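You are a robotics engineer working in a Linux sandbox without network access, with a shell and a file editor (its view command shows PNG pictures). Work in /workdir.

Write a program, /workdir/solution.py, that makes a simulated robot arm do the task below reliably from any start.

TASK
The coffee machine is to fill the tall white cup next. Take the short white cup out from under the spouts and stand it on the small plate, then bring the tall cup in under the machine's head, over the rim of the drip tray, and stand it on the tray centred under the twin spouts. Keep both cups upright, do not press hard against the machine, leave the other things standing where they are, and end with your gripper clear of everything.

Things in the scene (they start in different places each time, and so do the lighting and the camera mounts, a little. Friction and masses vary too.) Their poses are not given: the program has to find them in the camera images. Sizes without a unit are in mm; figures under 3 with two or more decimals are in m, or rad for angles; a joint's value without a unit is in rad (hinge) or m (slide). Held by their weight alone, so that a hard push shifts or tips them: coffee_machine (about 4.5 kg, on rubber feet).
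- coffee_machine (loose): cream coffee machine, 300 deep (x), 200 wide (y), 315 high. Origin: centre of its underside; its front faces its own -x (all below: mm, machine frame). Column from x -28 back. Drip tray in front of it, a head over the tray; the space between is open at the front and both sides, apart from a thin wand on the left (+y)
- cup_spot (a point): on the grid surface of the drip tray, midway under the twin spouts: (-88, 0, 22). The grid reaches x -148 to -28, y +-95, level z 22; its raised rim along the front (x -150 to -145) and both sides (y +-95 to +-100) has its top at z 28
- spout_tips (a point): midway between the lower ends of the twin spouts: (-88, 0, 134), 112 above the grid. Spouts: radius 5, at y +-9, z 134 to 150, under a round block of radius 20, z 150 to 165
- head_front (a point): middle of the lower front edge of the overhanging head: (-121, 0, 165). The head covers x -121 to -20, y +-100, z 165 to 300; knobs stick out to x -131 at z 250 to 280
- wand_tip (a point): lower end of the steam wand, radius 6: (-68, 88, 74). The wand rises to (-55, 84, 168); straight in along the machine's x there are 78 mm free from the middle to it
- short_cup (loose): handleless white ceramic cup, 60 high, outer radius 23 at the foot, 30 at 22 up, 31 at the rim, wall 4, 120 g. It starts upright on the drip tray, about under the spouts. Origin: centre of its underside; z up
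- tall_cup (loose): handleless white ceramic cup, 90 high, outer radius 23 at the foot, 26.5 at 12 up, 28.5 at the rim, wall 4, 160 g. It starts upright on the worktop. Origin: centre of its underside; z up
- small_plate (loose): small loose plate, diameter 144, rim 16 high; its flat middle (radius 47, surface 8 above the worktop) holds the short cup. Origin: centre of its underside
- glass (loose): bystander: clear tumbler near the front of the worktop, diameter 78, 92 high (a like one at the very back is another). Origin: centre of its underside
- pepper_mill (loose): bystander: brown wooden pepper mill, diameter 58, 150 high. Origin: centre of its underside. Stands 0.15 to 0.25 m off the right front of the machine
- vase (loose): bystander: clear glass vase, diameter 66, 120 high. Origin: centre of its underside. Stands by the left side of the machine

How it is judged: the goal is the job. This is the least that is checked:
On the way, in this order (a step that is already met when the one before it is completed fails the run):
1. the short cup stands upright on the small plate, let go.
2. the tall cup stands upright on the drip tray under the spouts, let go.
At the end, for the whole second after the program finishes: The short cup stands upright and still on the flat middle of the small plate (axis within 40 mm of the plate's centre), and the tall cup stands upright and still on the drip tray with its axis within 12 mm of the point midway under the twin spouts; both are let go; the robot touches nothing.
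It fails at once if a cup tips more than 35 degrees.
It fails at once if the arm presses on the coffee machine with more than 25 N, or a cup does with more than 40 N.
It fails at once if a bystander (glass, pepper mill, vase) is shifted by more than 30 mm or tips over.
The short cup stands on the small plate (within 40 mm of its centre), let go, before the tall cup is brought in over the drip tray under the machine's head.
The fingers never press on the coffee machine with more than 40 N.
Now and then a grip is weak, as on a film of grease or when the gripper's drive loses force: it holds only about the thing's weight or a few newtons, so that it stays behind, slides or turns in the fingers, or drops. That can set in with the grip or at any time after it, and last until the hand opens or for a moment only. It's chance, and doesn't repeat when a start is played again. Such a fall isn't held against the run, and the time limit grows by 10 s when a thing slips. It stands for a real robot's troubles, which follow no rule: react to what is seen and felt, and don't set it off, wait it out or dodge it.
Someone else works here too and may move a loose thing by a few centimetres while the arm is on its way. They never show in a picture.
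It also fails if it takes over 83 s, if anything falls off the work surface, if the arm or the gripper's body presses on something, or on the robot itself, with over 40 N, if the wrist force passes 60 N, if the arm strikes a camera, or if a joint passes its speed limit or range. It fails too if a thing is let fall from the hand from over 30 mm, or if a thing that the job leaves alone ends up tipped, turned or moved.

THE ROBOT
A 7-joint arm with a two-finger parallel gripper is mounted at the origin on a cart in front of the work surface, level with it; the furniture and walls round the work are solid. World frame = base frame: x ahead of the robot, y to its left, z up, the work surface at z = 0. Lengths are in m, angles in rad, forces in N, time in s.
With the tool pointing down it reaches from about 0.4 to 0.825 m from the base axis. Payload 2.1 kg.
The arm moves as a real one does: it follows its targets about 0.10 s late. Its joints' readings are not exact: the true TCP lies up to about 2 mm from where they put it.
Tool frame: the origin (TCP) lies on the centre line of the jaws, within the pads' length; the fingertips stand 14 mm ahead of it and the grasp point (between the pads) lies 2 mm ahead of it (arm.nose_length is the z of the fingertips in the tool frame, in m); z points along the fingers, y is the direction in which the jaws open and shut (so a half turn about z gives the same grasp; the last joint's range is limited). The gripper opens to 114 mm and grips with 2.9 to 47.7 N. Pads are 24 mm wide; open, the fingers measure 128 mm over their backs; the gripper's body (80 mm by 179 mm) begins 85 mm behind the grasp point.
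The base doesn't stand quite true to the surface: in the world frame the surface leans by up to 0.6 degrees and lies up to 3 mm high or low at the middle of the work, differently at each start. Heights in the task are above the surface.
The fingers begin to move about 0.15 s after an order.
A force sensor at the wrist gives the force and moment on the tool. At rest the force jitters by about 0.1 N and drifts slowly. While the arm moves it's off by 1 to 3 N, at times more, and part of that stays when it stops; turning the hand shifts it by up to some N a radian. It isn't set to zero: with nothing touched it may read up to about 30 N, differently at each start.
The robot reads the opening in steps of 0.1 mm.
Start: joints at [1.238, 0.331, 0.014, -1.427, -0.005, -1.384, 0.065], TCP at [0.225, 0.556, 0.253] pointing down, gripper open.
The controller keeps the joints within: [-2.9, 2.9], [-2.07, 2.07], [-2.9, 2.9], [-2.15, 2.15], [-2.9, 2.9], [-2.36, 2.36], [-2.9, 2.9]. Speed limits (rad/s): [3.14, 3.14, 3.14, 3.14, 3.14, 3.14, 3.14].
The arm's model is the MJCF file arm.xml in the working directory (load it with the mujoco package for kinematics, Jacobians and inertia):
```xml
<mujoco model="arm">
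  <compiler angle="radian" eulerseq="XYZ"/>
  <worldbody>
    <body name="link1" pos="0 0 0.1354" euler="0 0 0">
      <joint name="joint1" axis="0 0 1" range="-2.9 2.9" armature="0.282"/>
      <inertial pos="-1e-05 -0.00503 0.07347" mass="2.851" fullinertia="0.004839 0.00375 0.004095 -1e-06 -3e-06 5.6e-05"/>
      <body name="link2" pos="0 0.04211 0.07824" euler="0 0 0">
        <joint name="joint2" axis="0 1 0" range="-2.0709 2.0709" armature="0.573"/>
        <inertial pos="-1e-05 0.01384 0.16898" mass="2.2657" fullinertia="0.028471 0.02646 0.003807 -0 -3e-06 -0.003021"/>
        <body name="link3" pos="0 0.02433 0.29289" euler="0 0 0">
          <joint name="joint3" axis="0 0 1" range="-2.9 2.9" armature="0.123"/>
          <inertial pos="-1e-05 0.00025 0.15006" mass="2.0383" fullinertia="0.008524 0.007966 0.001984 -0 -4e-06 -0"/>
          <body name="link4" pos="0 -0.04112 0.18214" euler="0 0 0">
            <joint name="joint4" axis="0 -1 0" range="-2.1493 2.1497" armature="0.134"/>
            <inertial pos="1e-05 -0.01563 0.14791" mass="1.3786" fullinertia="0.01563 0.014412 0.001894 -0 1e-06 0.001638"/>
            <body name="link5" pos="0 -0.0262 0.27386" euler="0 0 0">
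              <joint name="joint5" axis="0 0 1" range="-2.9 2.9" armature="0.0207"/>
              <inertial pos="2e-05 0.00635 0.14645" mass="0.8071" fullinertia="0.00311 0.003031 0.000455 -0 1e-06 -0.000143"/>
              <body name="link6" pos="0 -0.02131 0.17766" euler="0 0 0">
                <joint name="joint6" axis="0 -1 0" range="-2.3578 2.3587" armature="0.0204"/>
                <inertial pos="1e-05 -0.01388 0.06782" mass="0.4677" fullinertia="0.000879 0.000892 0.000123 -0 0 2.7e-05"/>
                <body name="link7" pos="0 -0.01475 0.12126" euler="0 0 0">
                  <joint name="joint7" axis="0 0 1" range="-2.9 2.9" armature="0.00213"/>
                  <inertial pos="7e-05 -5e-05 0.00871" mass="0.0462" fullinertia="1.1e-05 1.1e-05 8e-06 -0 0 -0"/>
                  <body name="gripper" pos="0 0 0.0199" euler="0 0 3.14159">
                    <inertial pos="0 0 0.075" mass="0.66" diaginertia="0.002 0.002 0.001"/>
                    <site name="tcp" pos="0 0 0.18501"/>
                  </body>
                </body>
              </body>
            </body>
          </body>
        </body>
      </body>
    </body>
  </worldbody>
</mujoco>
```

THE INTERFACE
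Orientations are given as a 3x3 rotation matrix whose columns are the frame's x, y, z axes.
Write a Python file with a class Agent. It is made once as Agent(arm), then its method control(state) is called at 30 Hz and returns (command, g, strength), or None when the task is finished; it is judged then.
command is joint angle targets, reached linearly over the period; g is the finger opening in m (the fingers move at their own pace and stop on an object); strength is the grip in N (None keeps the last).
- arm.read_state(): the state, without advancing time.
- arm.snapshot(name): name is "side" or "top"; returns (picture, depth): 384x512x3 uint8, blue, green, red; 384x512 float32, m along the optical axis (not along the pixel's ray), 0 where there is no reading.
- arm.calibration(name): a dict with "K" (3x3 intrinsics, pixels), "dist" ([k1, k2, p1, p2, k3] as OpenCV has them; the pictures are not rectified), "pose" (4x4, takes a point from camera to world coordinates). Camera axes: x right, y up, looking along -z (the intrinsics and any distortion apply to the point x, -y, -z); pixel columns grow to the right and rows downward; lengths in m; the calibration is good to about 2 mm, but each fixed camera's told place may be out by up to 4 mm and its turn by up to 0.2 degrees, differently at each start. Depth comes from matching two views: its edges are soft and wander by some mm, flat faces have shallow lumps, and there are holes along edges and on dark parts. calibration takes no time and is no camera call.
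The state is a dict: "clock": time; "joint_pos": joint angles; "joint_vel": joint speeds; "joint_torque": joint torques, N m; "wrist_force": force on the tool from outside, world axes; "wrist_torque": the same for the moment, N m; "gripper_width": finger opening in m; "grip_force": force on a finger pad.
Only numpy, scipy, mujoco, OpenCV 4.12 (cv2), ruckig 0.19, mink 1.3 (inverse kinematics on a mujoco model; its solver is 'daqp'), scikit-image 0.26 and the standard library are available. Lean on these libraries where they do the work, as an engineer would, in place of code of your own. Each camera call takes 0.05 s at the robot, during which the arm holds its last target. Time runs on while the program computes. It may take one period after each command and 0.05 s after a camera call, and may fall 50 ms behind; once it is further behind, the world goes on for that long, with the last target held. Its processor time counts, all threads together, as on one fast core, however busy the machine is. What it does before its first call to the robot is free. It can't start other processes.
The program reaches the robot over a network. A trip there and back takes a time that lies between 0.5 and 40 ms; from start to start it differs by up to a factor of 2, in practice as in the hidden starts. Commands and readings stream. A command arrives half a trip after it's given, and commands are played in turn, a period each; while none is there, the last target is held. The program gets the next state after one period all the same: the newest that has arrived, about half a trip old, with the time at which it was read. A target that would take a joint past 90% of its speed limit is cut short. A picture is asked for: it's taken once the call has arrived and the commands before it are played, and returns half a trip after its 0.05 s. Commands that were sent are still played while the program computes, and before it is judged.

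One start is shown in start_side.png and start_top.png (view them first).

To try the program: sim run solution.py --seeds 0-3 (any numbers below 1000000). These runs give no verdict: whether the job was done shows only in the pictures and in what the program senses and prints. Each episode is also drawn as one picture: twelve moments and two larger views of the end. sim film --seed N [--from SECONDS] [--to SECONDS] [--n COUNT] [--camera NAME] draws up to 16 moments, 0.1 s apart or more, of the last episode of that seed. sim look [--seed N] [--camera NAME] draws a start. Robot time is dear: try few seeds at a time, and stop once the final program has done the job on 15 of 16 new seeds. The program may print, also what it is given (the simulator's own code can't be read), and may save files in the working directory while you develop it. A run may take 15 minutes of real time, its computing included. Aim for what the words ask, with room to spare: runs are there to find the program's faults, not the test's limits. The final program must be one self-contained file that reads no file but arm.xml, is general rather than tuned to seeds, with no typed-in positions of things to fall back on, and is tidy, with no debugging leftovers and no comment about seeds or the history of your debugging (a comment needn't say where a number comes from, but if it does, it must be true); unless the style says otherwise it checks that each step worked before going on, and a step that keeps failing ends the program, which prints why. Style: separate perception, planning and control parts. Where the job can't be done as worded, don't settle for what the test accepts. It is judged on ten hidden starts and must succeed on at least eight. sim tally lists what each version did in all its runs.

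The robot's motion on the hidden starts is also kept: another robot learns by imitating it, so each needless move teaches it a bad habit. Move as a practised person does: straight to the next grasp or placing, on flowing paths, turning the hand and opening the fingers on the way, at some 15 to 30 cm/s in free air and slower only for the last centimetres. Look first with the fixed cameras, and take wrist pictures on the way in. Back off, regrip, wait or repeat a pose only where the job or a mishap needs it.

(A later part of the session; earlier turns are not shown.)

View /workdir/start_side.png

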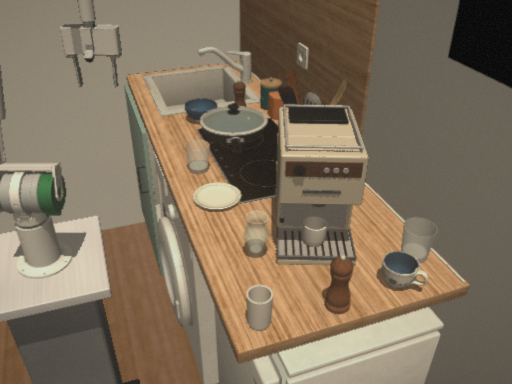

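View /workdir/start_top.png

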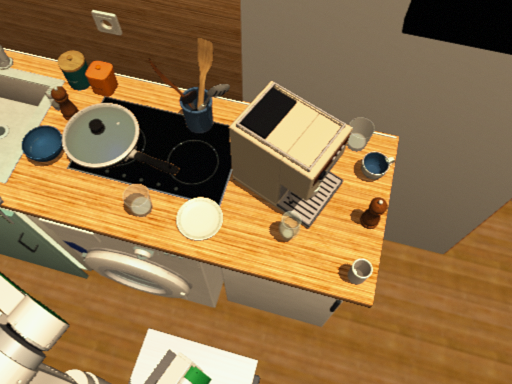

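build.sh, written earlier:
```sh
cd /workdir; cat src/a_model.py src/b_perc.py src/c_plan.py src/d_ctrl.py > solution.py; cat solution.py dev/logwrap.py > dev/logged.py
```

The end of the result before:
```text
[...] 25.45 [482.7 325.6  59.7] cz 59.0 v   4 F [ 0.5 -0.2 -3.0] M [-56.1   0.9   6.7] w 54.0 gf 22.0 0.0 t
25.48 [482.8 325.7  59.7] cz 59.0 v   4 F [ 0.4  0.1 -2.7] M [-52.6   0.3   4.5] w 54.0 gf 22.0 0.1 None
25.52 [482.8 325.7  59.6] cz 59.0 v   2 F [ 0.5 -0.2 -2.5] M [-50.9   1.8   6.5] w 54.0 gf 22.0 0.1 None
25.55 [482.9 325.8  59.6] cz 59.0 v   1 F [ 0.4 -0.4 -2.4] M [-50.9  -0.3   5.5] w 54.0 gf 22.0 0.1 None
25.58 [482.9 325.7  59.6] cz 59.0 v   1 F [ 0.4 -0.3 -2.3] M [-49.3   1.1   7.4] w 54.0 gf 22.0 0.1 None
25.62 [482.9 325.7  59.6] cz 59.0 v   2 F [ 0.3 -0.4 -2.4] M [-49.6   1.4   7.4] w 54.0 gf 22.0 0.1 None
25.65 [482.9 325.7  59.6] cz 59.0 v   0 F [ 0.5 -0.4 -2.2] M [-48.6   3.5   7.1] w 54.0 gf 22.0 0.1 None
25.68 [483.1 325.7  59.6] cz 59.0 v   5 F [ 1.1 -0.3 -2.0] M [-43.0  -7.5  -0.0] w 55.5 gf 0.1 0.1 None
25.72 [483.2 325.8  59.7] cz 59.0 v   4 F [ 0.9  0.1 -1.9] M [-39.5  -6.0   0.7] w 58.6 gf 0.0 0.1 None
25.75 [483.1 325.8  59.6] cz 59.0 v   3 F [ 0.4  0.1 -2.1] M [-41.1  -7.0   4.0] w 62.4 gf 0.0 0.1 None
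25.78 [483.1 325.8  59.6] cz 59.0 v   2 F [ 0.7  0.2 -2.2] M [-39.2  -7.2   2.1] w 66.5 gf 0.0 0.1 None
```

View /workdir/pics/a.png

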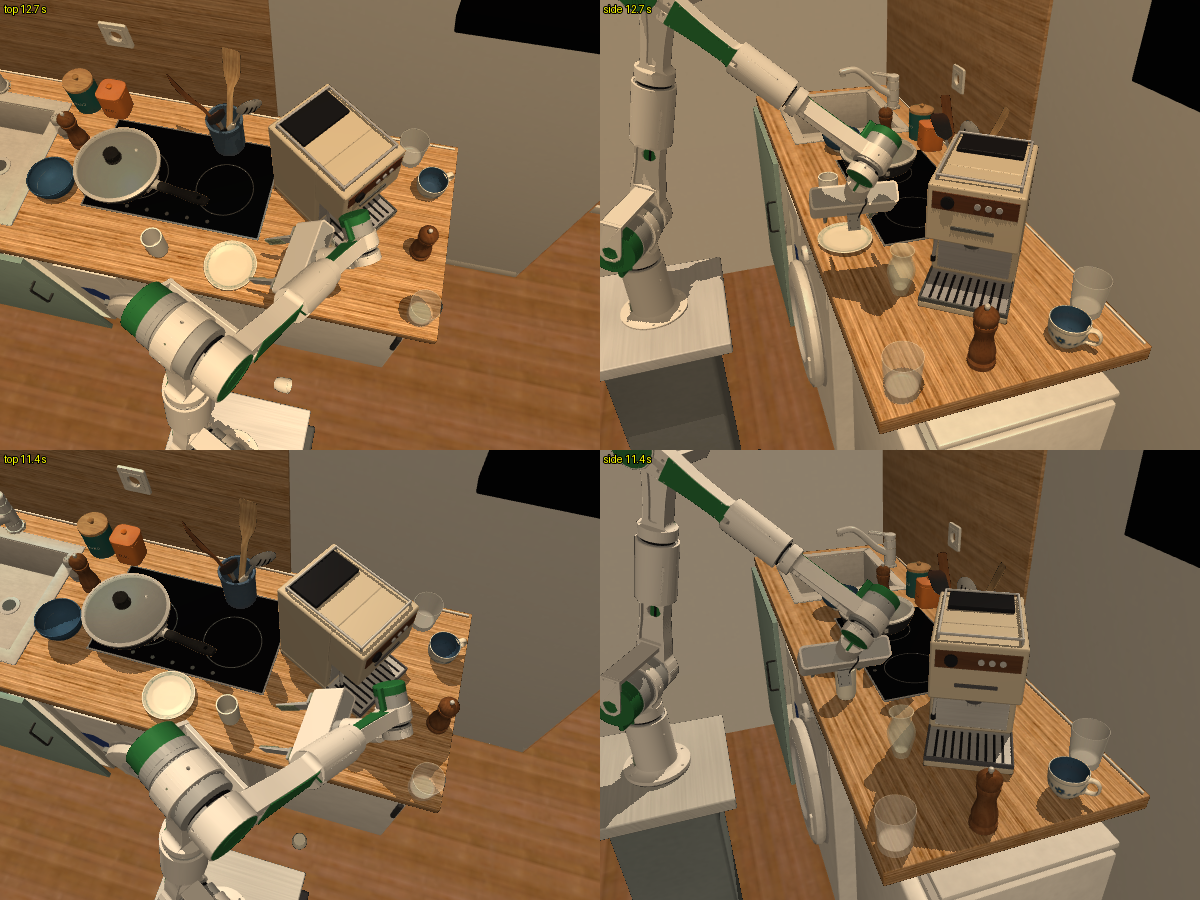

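```bash
cd /workdir; sim film --seed 10 --from 8.4 --to 9.6 --n 12 --camera top; python dev/dump.py logs/227279349.pkl 8.3 9.0 2
```

```text
picture: /workdir/pics/part_1_10.png
8.33 [442.7 -86.3 136.1] cz 129.1 v 247 F [-1.1 -0.3 -0.6] M [-12.0  12.4   3.6] w 60.8 gf 21.9 0.0 s
8.40 [441.2 -68.2 133.0] cz 125.2 v 284 F [-0.9  0.6 -0.5] M [-5.2  6.5  4.9] w 60.8 gf 21.9 0.0 s
8.47 [440.9 -49.3 129.4] cz 121.2 v 289 F [ 0.1 -0.0 -0.7] M [-6.9  4.6  7.9] w 60.8 gf 21.9 0.0 s
8.53 [441.6 -30.0 125.7] cz 117.2 v 299 F [-0.7  0.3 -1.2] M [-9.0  2.0  9.0] w 61.0 gf 10.9 0.0 s
8.60 [443.0 -10.8 122.6] cz 113.1 v 288 F [-0.7  0.2  0.9] M [ 9.6 -4.4 11.4] w 63.2 gf 0.0 0.0 s
8.67 [445.1   7.4 119.6] cz 109.8 v 274 F [-0.3  0.3  0.9] M [ 11.5 -10.6  13.0] w 63.9 gf 0.0 0.0 s
8.73 [447.1  23.6 116.0] cz 108.1 v 247 F [-0.1  0.7 -0.5] M [ 10.8 -11.0  14.4] w 64.0 gf 0.0 0.0 s
8.80 [448.7  36.4 113.3] cz 107.8 v 175 F [-0.2  0.4 -0.9] M [ 14.7 -14.6  13.3] w 64.0 gf 0.0 0.0 s
8.87 [449.6  43.0 111.4] cz 107.7 v  80 F [-0.1  1.0 -0.3] M [ 14.1 -15.8  15.2] w 61.8 gf 0.0 0.0 s
8.93 [449.9  44.7 110.2] cz 107.7 v  24 F [-0.2 -0.1  0.0] M [  8.4 -13.6  15.8] w 54.6 gf 0.0 0.1 None
9.00 [450.0  45.7 109.4] cz 107.7 v  18 F [-0.1  0.4 -0.0] M [ 10.3 -15.1  18.2] w 46.1 gf 0.0 0.1 None
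```

View /workdir/pics/part_1_10.png

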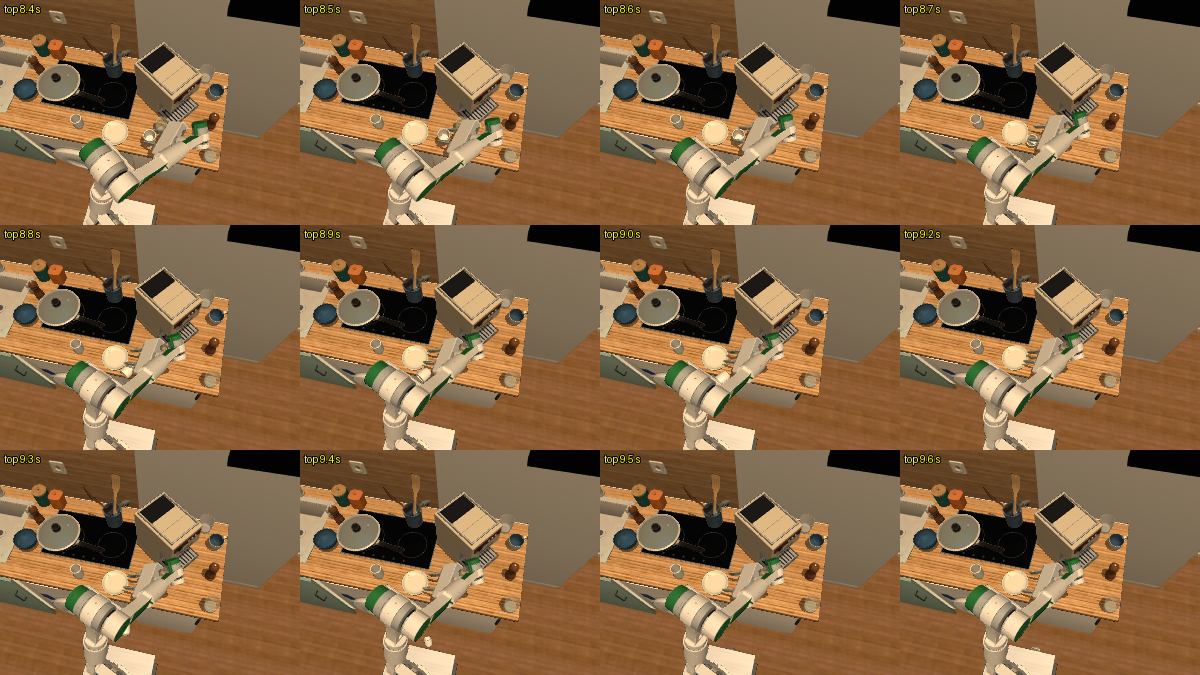

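```bash
cd /workdir; cat > dev/t_wrist.py <<'E'
import sys,time,os,pickle,glob;os.chdir('/workdir')
exec(open('solution.py').read())
np.set_printoptions(precision=3,suppress=True,linewidth=200)
rob=Robot();acc=[]
for f in sorted(glob.glob('logs/*.pkl')):
    log,shots,cal=pickle.load(open(f,'rb'));sc=Scene(cal);st,sh=shots[0]
    rob.surface=np.eye(4);rob.surface=sc.survey(sh,rob.spheres(st['joint_pos'],.114));t0=cKDTree(sc.clutter);leak=[]
    for st,sh in shots[1:]:
        sp=rob.spheres(st['joint_pos'],st['gripper_width'])
        for n in sh:
            sc.see(n,sh[n],sp);dep=sh[n][1];w=np.ones((3,3),np.uint8);ok=(cv2.erode(dep,w)>0)&(cv2.dilate(dep,w)-cv2.erode(dep,w)<.025)
            P=sc.cameras[n].unproject(dep)[ok].astype(float);b=rob.data.body('link6');c=rob.to_surface(b.xpos)
            P=P[(np.linalg.norm(P-c,axis=1)<.16)&~sc.machine.covers(P,.015)&(P[:,2]>.16)];acc.append((P-c)@b.xmat.reshape(3,3))
        sc.update_clutter();new=sc.clutter[(t0.query(sc.clutter)[0]>.03)&(sc.clutter[:,0]<.7)&(sc.clutter[:,2]>.15)];leak.append(len(new))
    print(f,leak)
L=np.vstack(acc);r=[]
for a,b in((0,2),(1,2),(0,1)):
    H=np.histogram2d(L[:,b],L[:,a],bins=320,range=[[-.16,.16]]*2)[0]
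    im=cv2.cvtColor(cv2.resize(np.clip(np.log1p(H)*50,0,255).astype(np.uint8),None,fx=2,fy=2),8)
    for k in range(0,640,40): cv2.line(im,(k,0),(k,640),(0,90,0));cv2.line(im,(0,k),(640,k),(0,90,0))
    cv2.circle(im,(320-(30 if a==1 else 0),320-(30 if b==1 else 0)),110,(0,0,255));r.append(im)
cv2.imwrite('pics/a.png',np.hstack(r))
E
python dev/t_wrist.py
```

View /workdir/pics/a.png

```text
logs/226354388.pkl [0, 0, 0, 0, 0]
logs/226438844.pkl [0, 0, 0, 0, 0]
logs/226440133.pkl [0, 0, 0, 0, 0]
logs/226444708.pkl [0, 0, 0, 0, 0]
logs/226454465.pkl [0, 0, 0, 2, 0]
logs/226496783.pkl [0, 0, 0, 0, 0]
logs/226518952.pkl [0, 0, 0, 0]
logs/227043941.pkl [0, 0, 0, 0, 0, 0, 0, 0, 0]
logs/227045865.pkl [0, 0, 0, 0, 0, 0, 0, 0, 0, 0]
logs/227092886.pkl [0, 0, 0, 0, 0, 0, 0, 0, 0]
logs/227240631.pkl [0, 0, 0, 0, 0, 0, 0, 0, 0]
logs/227243071.pkl [0, 0, 0, 0, 0, 0, 0]
logs/227279349.pkl [0, 0, 0, 0]
logs/227288909.pkl [0, 0, 0, 0]
logs/227296784.pkl [0, 0, 0, 0, 0]
```

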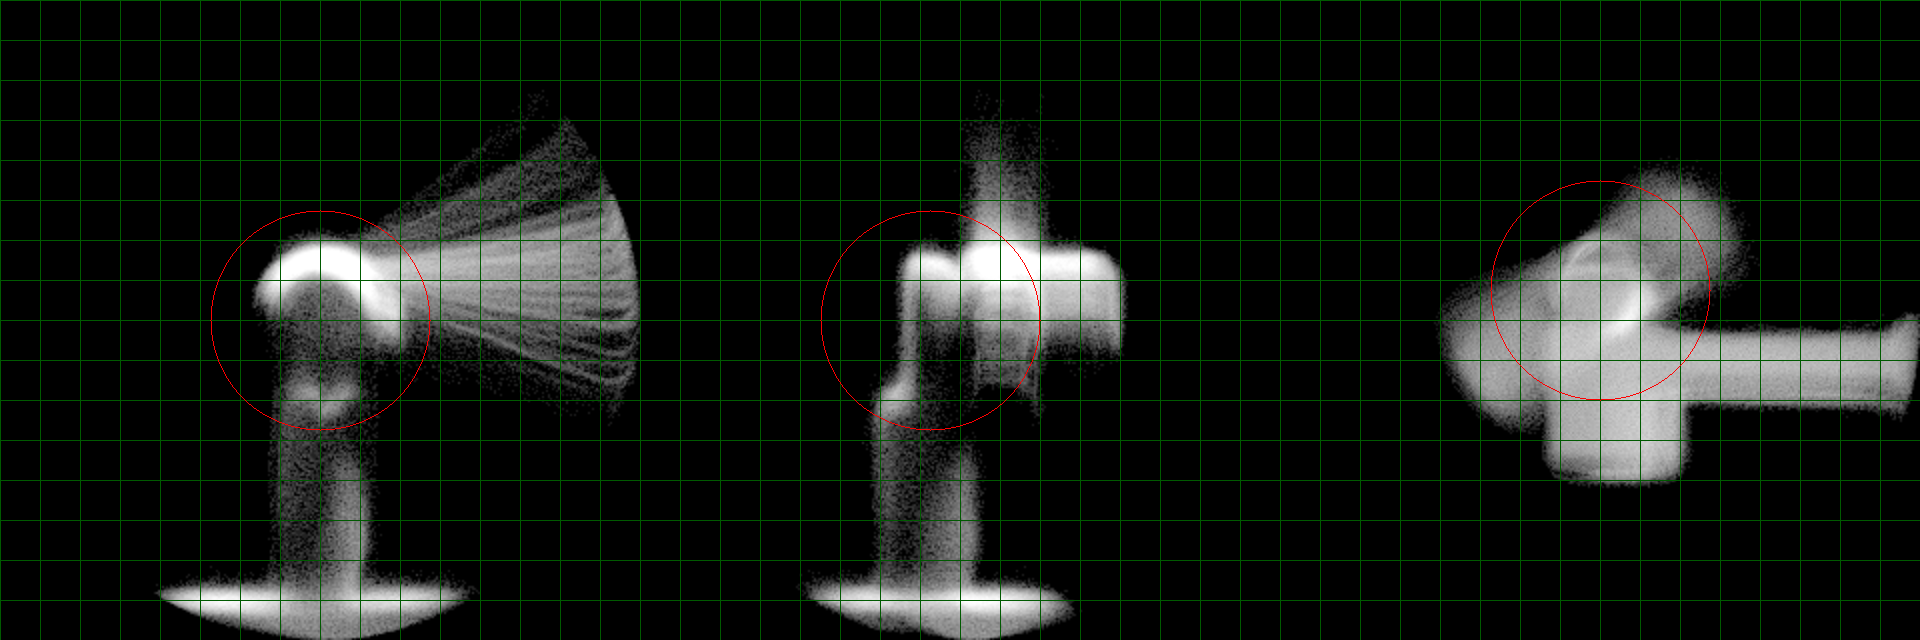

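```bash
cd /workdir; PYTHONPATH=dev python - <<'E'
from ed import *
s=open('src/a_model.py').read()
s=sub(s,'''    wrist = [(0, 0, z, 32) for z in (-210, -245, -280)] + [(0, 0, -WRIST_BEHIND / MM, 55)]
    return MM * np.array(body + bracket + fingers + wrist)''','''    neck = [(0, 0, z, 32) for z in (-210, -245, -280)]
    # With the hand in its working attitude, the housing of joint 6 stands out upward and to the right.
    housing = [(0.68 * out, 0.73 * out, -WRIST_BEHIND / MM, 46) for out in (0, 35, 70)]
    return MM * np.array(body + bracket + fingers + neck + housing)''')
open('src/a_model.py','w').write(s)
s=open('src/c_plan.py').read()
s=sub(s,"yield 0.15 * (poses[:, 2] + hand.foot[2]), np.tile([0, 0, 0.15],","yield 0.35 * (poses[:, 2] + hand.foot[2]), np.tile([0, 0, 0.35],")
s=sub(s,'''CRUISE, NEAR_SPEED, LOOK_SPEED, FEEL_SPEED, TOUCH_SPEED = 0.29, 0.085, 0.035, 0.05, 0.02
''','''CRUISE, CARRY_SPEED, NEAR_SPEED = 0.29, 0.25, 0.085
LOOK_SPEED, FEEL_SPEED, TOUCH_SPEED = 0.035, 0.05, 0.02
''')
s=sub(s,"FEEL_SPEED, CRUISE)","FEEL_SPEED, CARRY_SPEED)")
s=sub(s,"def lowering_limit","def carrying_limit").replace("lowering_limit","carrying_limit").replace("Speed limits for setting a cup down: slow wherever its foot may touch.","Speed limits on the way to setting a cup down: slow wherever its foot may touch.")
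open('src/c_plan.py','w').write(s)
s=open('dev/t_plan.py').read()
s=sub(s,"        if G[1]<10:","""        W=[];a=np.arange(12)*np.pi/6
        for qq in J[::3]:
            rob.tool(qq);b=rob.data.body('link6');Pt=np.vstack([np.c_[.037*np.cos(a),0*a+y,.037*np.sin(a)] for y in(-.03,.02,.082)])
            W.append(M.distance(rob.to_surface(b.xpos+Pt@b.xmat.reshape(3,3).T))[0].min())
        print('     housing %.0f'%(min(W)*1e3))
        if 0:""").replace("        if hand.cup:\n            ds","        if 0:\n            ds")
open('dev/t_plan.py','w').write(s)
E
sh build.sh; OMP_NUM_THREADS=1 python dev/t_plan.py | cut -c1-137 | sed -z 's/\n     housing/ H/g'
```

View /workdir/pics/a.png

```text
seed 0
  reach  cpu 0.14+0.17 T 5.2 len 1.04 gap 14 mach/clut [21, 30] zmax 0.26 look@(0.21, 0.19) hd/pitch [ 0. 40.] qv 1.2 q4 -2.03 q5 0.0..0. H 120
  carry  cpu 0.02+0.04 T 3.8 len 0.37 gap 15 mach/clut [0, 28] zmax 0.12 look@(0.14, 0.11) hd/pitch [ 0. 40.] qv 0.4 q4 -1.58 q5 0.7..0.9 H 120
  reach  cpu 0.07+0.04 T 3.7 len 0.61 gap 12 mach/clut [11, 27] zmax 0.17 look@(0.1, 0.09) hd/pitch [20. 38.] qv 0.6 q4 -2.01 q5 0.7..1.1 H 14
  carry  cpu 0.04+0.05 T 4.9 len 0.62 gap 8 mach/clut [-9, 20] zmax 0.14 look@None hd/pitch [ 7. 38.] qv 0.5 q4 -2.01 q5 0.8..1.1 q6 -1.5 H 14
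seed 1
  reach  cpu 0.08+0.07 T 5.1 len 1.02 gap 14 mach/clut [14, 20] zmax 0.25 look@(0.18, 0.16) hd/pitch [ 7. 40.] qv 1.2 q4 -2.04 q5 -0.0..1 H 117
  carry  cpu 0.02+0.04 T 3.8 len 0.38 gap 14 mach/clut [0, 20] zmax 0.12 look@(0.12, 0.1) hd/pitch [ 8. 40.] qv 0.4 q4 -1.60 q5 0.7..1.0  H 117
  reach  cpu 0.07+0.03 T 3.7 len 0.60 gap 8 mach/clut [7, 26] zmax 0.15 look@(0.08, 0.08) hd/pitch [28. 38.] qv 0.6 q4 -2.01 q5 0.7..1.1  H 9
  carry  cpu 0.03+0.05 T 4.5 len 0.57 gap 8 mach/clut [-9, 15] zmax 0.14 look@None hd/pitch [ 7. 38.] qv 0.5 q4 -2.01 q5 0.9..1.1 q6 -1.4 H 11
seed 2
  reach  cpu 0.09+0.06 T 5.2 len 1.05 gap 14 mach/clut [18, 28] zmax 0.25 look@(0.19, 0.17) hd/pitch [ 0. 44.] qv 1.1 q4 -2.05 q5 -0.0..0 H 106
  carry  cpu 0.02+0.16 T 5.6 len 0.86 gap 14 mach/clut [0, 14] zmax 0.15 look@(0.08, 0.07) hd/pitch [28. 44.] qv 0.6 q4 -2.02 q5 0.7..1.2 H 106
  reach  cpu 0.07+0.05 T 4.3 len 0.79 gap 17 mach/clut [99, 15] zmax 0.17 look@(0.13, 0.11) hd/pitch [ 0. 41.] qv 0.7 q4 -2.01 q5 0.7..1. H 124
  carry  cpu 0.04+0.03 T 3.7 len 0.38 gap 9 mach/clut [-9, 17] zmax 0.14 look@None hd/pitch [ 0. 41.] qv 0.4 q4 -1.53 q5 0.7..0.9 q6 -1.5 H 122
seed 3
  reach  cpu 0.09+0.07 T 5.3 len 1.05 gap 14 mach/clut [21, 32] zmax 0.25 look@(0.21, 0.18) hd/pitch [ 7. 40.] qv 1.3 q4 -2.06 q5 -0.0..0 H 124
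  carry  cpu 0.02+0.04 T 3.6 len 0.34 gap 15 mach/clut [0, 25] zmax 0.12 look@(0.11, 0.09) hd/pitch [ 8. 40.] qv 0.3 q4 -1.42 q5 0.7..0.9 H 124
  reach  cpu 0.08+0.05 T 4.4 len 0.80 gap 13 mach/clut [33, 13] zmax 0.17 look@(0.13, 0.12) hd/pitch [32. 38.] qv 0.6 q4 -2.01 q5 0.7..1. H 71
  carry  cpu 0.04+0.13 T 5.9 len 0.85 gap 8 mach/clut [-9, 12] zmax 0.16 look@None hd/pitch [ 7. 38.] qv 0.5 q4 -2.02 q5 0.7..1.2 q6 -1.5 H 72
seed 4
  reach  cpu 0.10+0.07 T 5.6 len 1.08 gap 8 mach/clut [19, 8] zmax 0.25 look@(0.2, 0.18) hd/pitch [ 0. 44.] qv 1.2 q4 -2.04 q5 -0.0..0.8  H 104
  carry  cpu 0.02+0.05 T 4.3 len 0.44 gap 12 mach/clut [0, 12] zmax 0.14 look@(0.1, 0.09) hd/pitch [ 0. 44.] qv 0.5 q4 -1.40 q5 0.6..0.8  H 104
  reach  cpu 0.09+0.05 T 4.4 len 0.81 gap 10 mach/clut [38, 10] zmax 0.17 look@(0.09, 0.09) hd/pitch [20. 41.] qv 0.6 q4 -1.99 q5 0.6..1. H 106
  carry  cpu 0.05+0.18 T 6.4 len 1.00 gap 7 mach/clut [-9, 17] zmax 0.15 look@None hd/pitch [ 7. 41.] qv 0.7 q4 -2.01 q5 0.6..1.2 q6 -1.7 H 61
seed 5
  reach  cpu 0.09+0.06 T 5.2 len 1.04 gap 14 mach/clut [22, 15] zmax 0.26 look@(0.18, 0.17) hd/pitch [ 0. 44.] qv 1.1 q4 -2.04 q5 -0.0..0 H 109
  carry  cpu 0.02+0.03 T 3.7 len 0.36 gap 14 mach/clut [0, 16] zmax 0.12 look@(0.1, 0.08) hd/pitch [ 0. 44.] qv 0.4 q4 -1.62 q5 0.7..0.9  H 109
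  reach  cpu 0.07+0.05 T 4.4 len 0.81 gap 17 mach/clut [31, 8] zmax 0.17 look@(0.09, 0.09) hd/pitch [28. 38.] qv 0.6 q4 -2.00 q5 0.7..1.3 H 74
  carry  cpu 0.04+0.17 T 5.5 len 0.83 gap 9 mach/clut [-9, 8] zmax 0.17 look@None hd/pitch [ 0. 38.] qv 0.6 q4 -2.00 q5 0.8..1.3 q6 -1.4. H 85
seed 6
  reach  cpu 0.10+0.06 T 5.3 len 1.07 gap 14 mach/clut [17, 16] zmax 0.25 look@(0.19, 0.17) hd/pitch [ 0. 48.] qv 1.1 q4 -2.04 q5 -0.0..0 H 94
  carry  cpu 0.02+0.15 T 6.0 len 0.90 gap 14 mach/clut [0, 17] zmax 0.14 look@(0.1, 0.08) hd/pitch [12. 48.] qv 0.6 q4 -2.01 q5 0.6..1.1  H 94
  reach  cpu 0.08+0.05 T 4.3 len 0.80 gap 18 mach/clut [99, 22] zmax 0.17 look@(0.14, 0.12) hd/pitch [ 0. 41.] qv 0.6 q4 -2.00 q5 0.6..1. H 123
  carry  cpu 0.04+0.03 T 3.8 len 0.39 gap 9 mach/clut [-9, 16] zmax 0.14 look@None hd/pitch [ 0. 41.] qv 0.3 q4 -1.37 q5 0.6..0.9 q6 -1.6 H 122
seed 7
  reach  cpu 0.10+0.05 T 5.2 len 1.04 gap 14 mach/clut [21, 24] zmax 0.25 look@(0.18, 0.16) hd/pitch [ 7. 44.] qv 1.2 q4 -2.05 q5 -0.0..0 H 105
  carry  cpu 0.02+0.07 T 4.8 len 0.63 gap 14 mach/clut [0, 21] zmax 0.13 look@(0.09, 0.07) hd/pitch [32. 44.] qv 0.5 q4 -2.02 q5 0.7..1.0 H 19
  reach  cpu 0.07+0.02 T 2.5 len 0.25 gap 17 mach/clut [15, 34] zmax 0.10 look@(0.15, 0.15) hd/pitch [40. 41.] qv 0.4 q4 -2.01 q5 0.9..1. H 20
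  carry  cpu 0.04+0.12 T 5.3 len 0.80 gap 8 mach/clut [-9, 18] zmax 0.15 look@None hd/pitch [ 7. 41.] qv 0.6 q4 -2.02 q5 0.8..1.1 q6 -1.4 H 77
seed 8
  reach  cpu 0.07+0.06 T 5.2 len 1.04 gap 14 mach/clut [17, 30] zmax 0.25 look@(0.2, 0.18) hd/pitch [ 7. 40.] qv 1.2 q4 -2.04 q5 -0.0..0. H 118
  carry  cpu 0.02+0.03 T 3.7 len 0.36 gap 15 mach/clut [0, 30] zmax 0.12 look@(0.12, 0.1) hd/pitch [ 8. 40.] qv 0.3 q4 -1.51 q5 0.7..0.9  H 118
  reach  cpu 0.06+0.04 T 4.3 len 0.79 gap 14 mach/clut [54, 14] zmax 0.17 look@(0.1, 0.1) hd/pitch [32. 38.] qv 0.6 q4 -2.00 q5 0.7..1.2  H 81
  carry  cpu 0.03+0.08 T 5.5 len 0.84 gap 8 mach/clut [-9, 19] zmax 0.18 look@None hd/pitch [ 7. 38.] qv 0.5 q4 -1.98 q5 0.8..1.2 q6 -1.5 H 86
seed 9
  reach  cpu 0.09+0.06 T 5.3 len 1.07 gap 14 mach/clut [16, 24] zmax 0.25 look@(0.21, 0.18) hd/pitch [ 7. 40.] qv 1.2 q4 -2.04 q5 -0.0..0 H 119
  carry  cpu 0.02+0.04 T 3.8 len 0.37 gap 13 mach/clut [0, 14] zmax 0.13 look@(0.11, 0.1) hd/pitch [ 8. 40.] qv 0.3 q4 -1.38 q5 0.6..0.9  H 119
  reach  cpu 0.07+0.04 T 4.4 len 0.79 gap 11 mach/clut [64, 11] zmax 0.17 look@(0.11, 0.11) hd/pitch [24. 38.] qv 0.6 q4 -1.99 q5 0.6..1. H 92
  carry  cpu 0.04+0.12 T 6.0 len 0.90 gap 8 mach/clut [-9, 14] zmax 0.17 look@None hd/pitch [ 7. 38.] qv 0.5 q4 -2.01 q5 0.7..1.3 q6 -1.6 H 107
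seed 10
  reach  cpu 0.10+0.05 T 5.1 len 1.03 gap 14 mach/clut [23, 32] zmax 0.24 look@(0.17, 0.16) hd/pitch [ 0. 44.] qv 1.1 q4 -2.03 q5 0.0..0. H 106
  carry  cpu 0.02+0.05 T 4.8 len 0.62 gap 15 mach/clut [0, 20] zmax 0.12 look@(0.09, 0.07) hd/pitch [36. 44.] qv 0.5 q4 -2.00 q5 0.8..0.9 H 43
  reach  cpu 0.08+0.02 T 2.6 len 0.27 gap 17 mach/clut [99, 36] zmax 0.11 look@(0.09, 0.09) hd/pitch [36. 38.] qv 0.4 q4 -1.99 q5 0.9..1. H 45
  carry  cpu 0.05+0.10 T 5.4 len 0.84 gap 8 mach/clut [-9, 19] zmax 0.15 look@None hd/pitch [ 7. 38.] qv 0.6 q4 -2.00 q5 0.8..1.2 q6 -1.4 H 89
seed 11
  reach  cpu 0.11+0.06 T 5.3 len 1.06 gap 14 mach/clut [22, 33] zmax 0.25 look@(0.2, 0.18) hd/pitch [ 0. 40.] qv 1.2 q4 -2.05 q5 -0.0..0. H 119
  carry  cpu 0.02+0.17 T 5.8 len 0.87 gap 15 mach/clut [0, 20] zmax 0.15 look@(0.09, 0.08) hd/pitch [28. 40.] qv 0.6 q4 -2.01 q5 0.8..1.2 H 90
  reach  cpu 0.09+0.02 T 2.5 len 0.25 gap 15 mach/clut [33, 20] zmax 0.11 look@(0.12, 0.09) hd/pitch [28. 38.] qv 0.4 q4 -1.98 q5 1.0..1. H 33
  carry  cpu 0.05+0.07 T 4.8 len 0.65 gap 8 mach/clut [-9, 20] zmax 0.13 look@None hd/pitch [ 7. 38.] qv 0.6 q4 -2.00 q5 0.8..1.0 q6 -1.5 H 33
```

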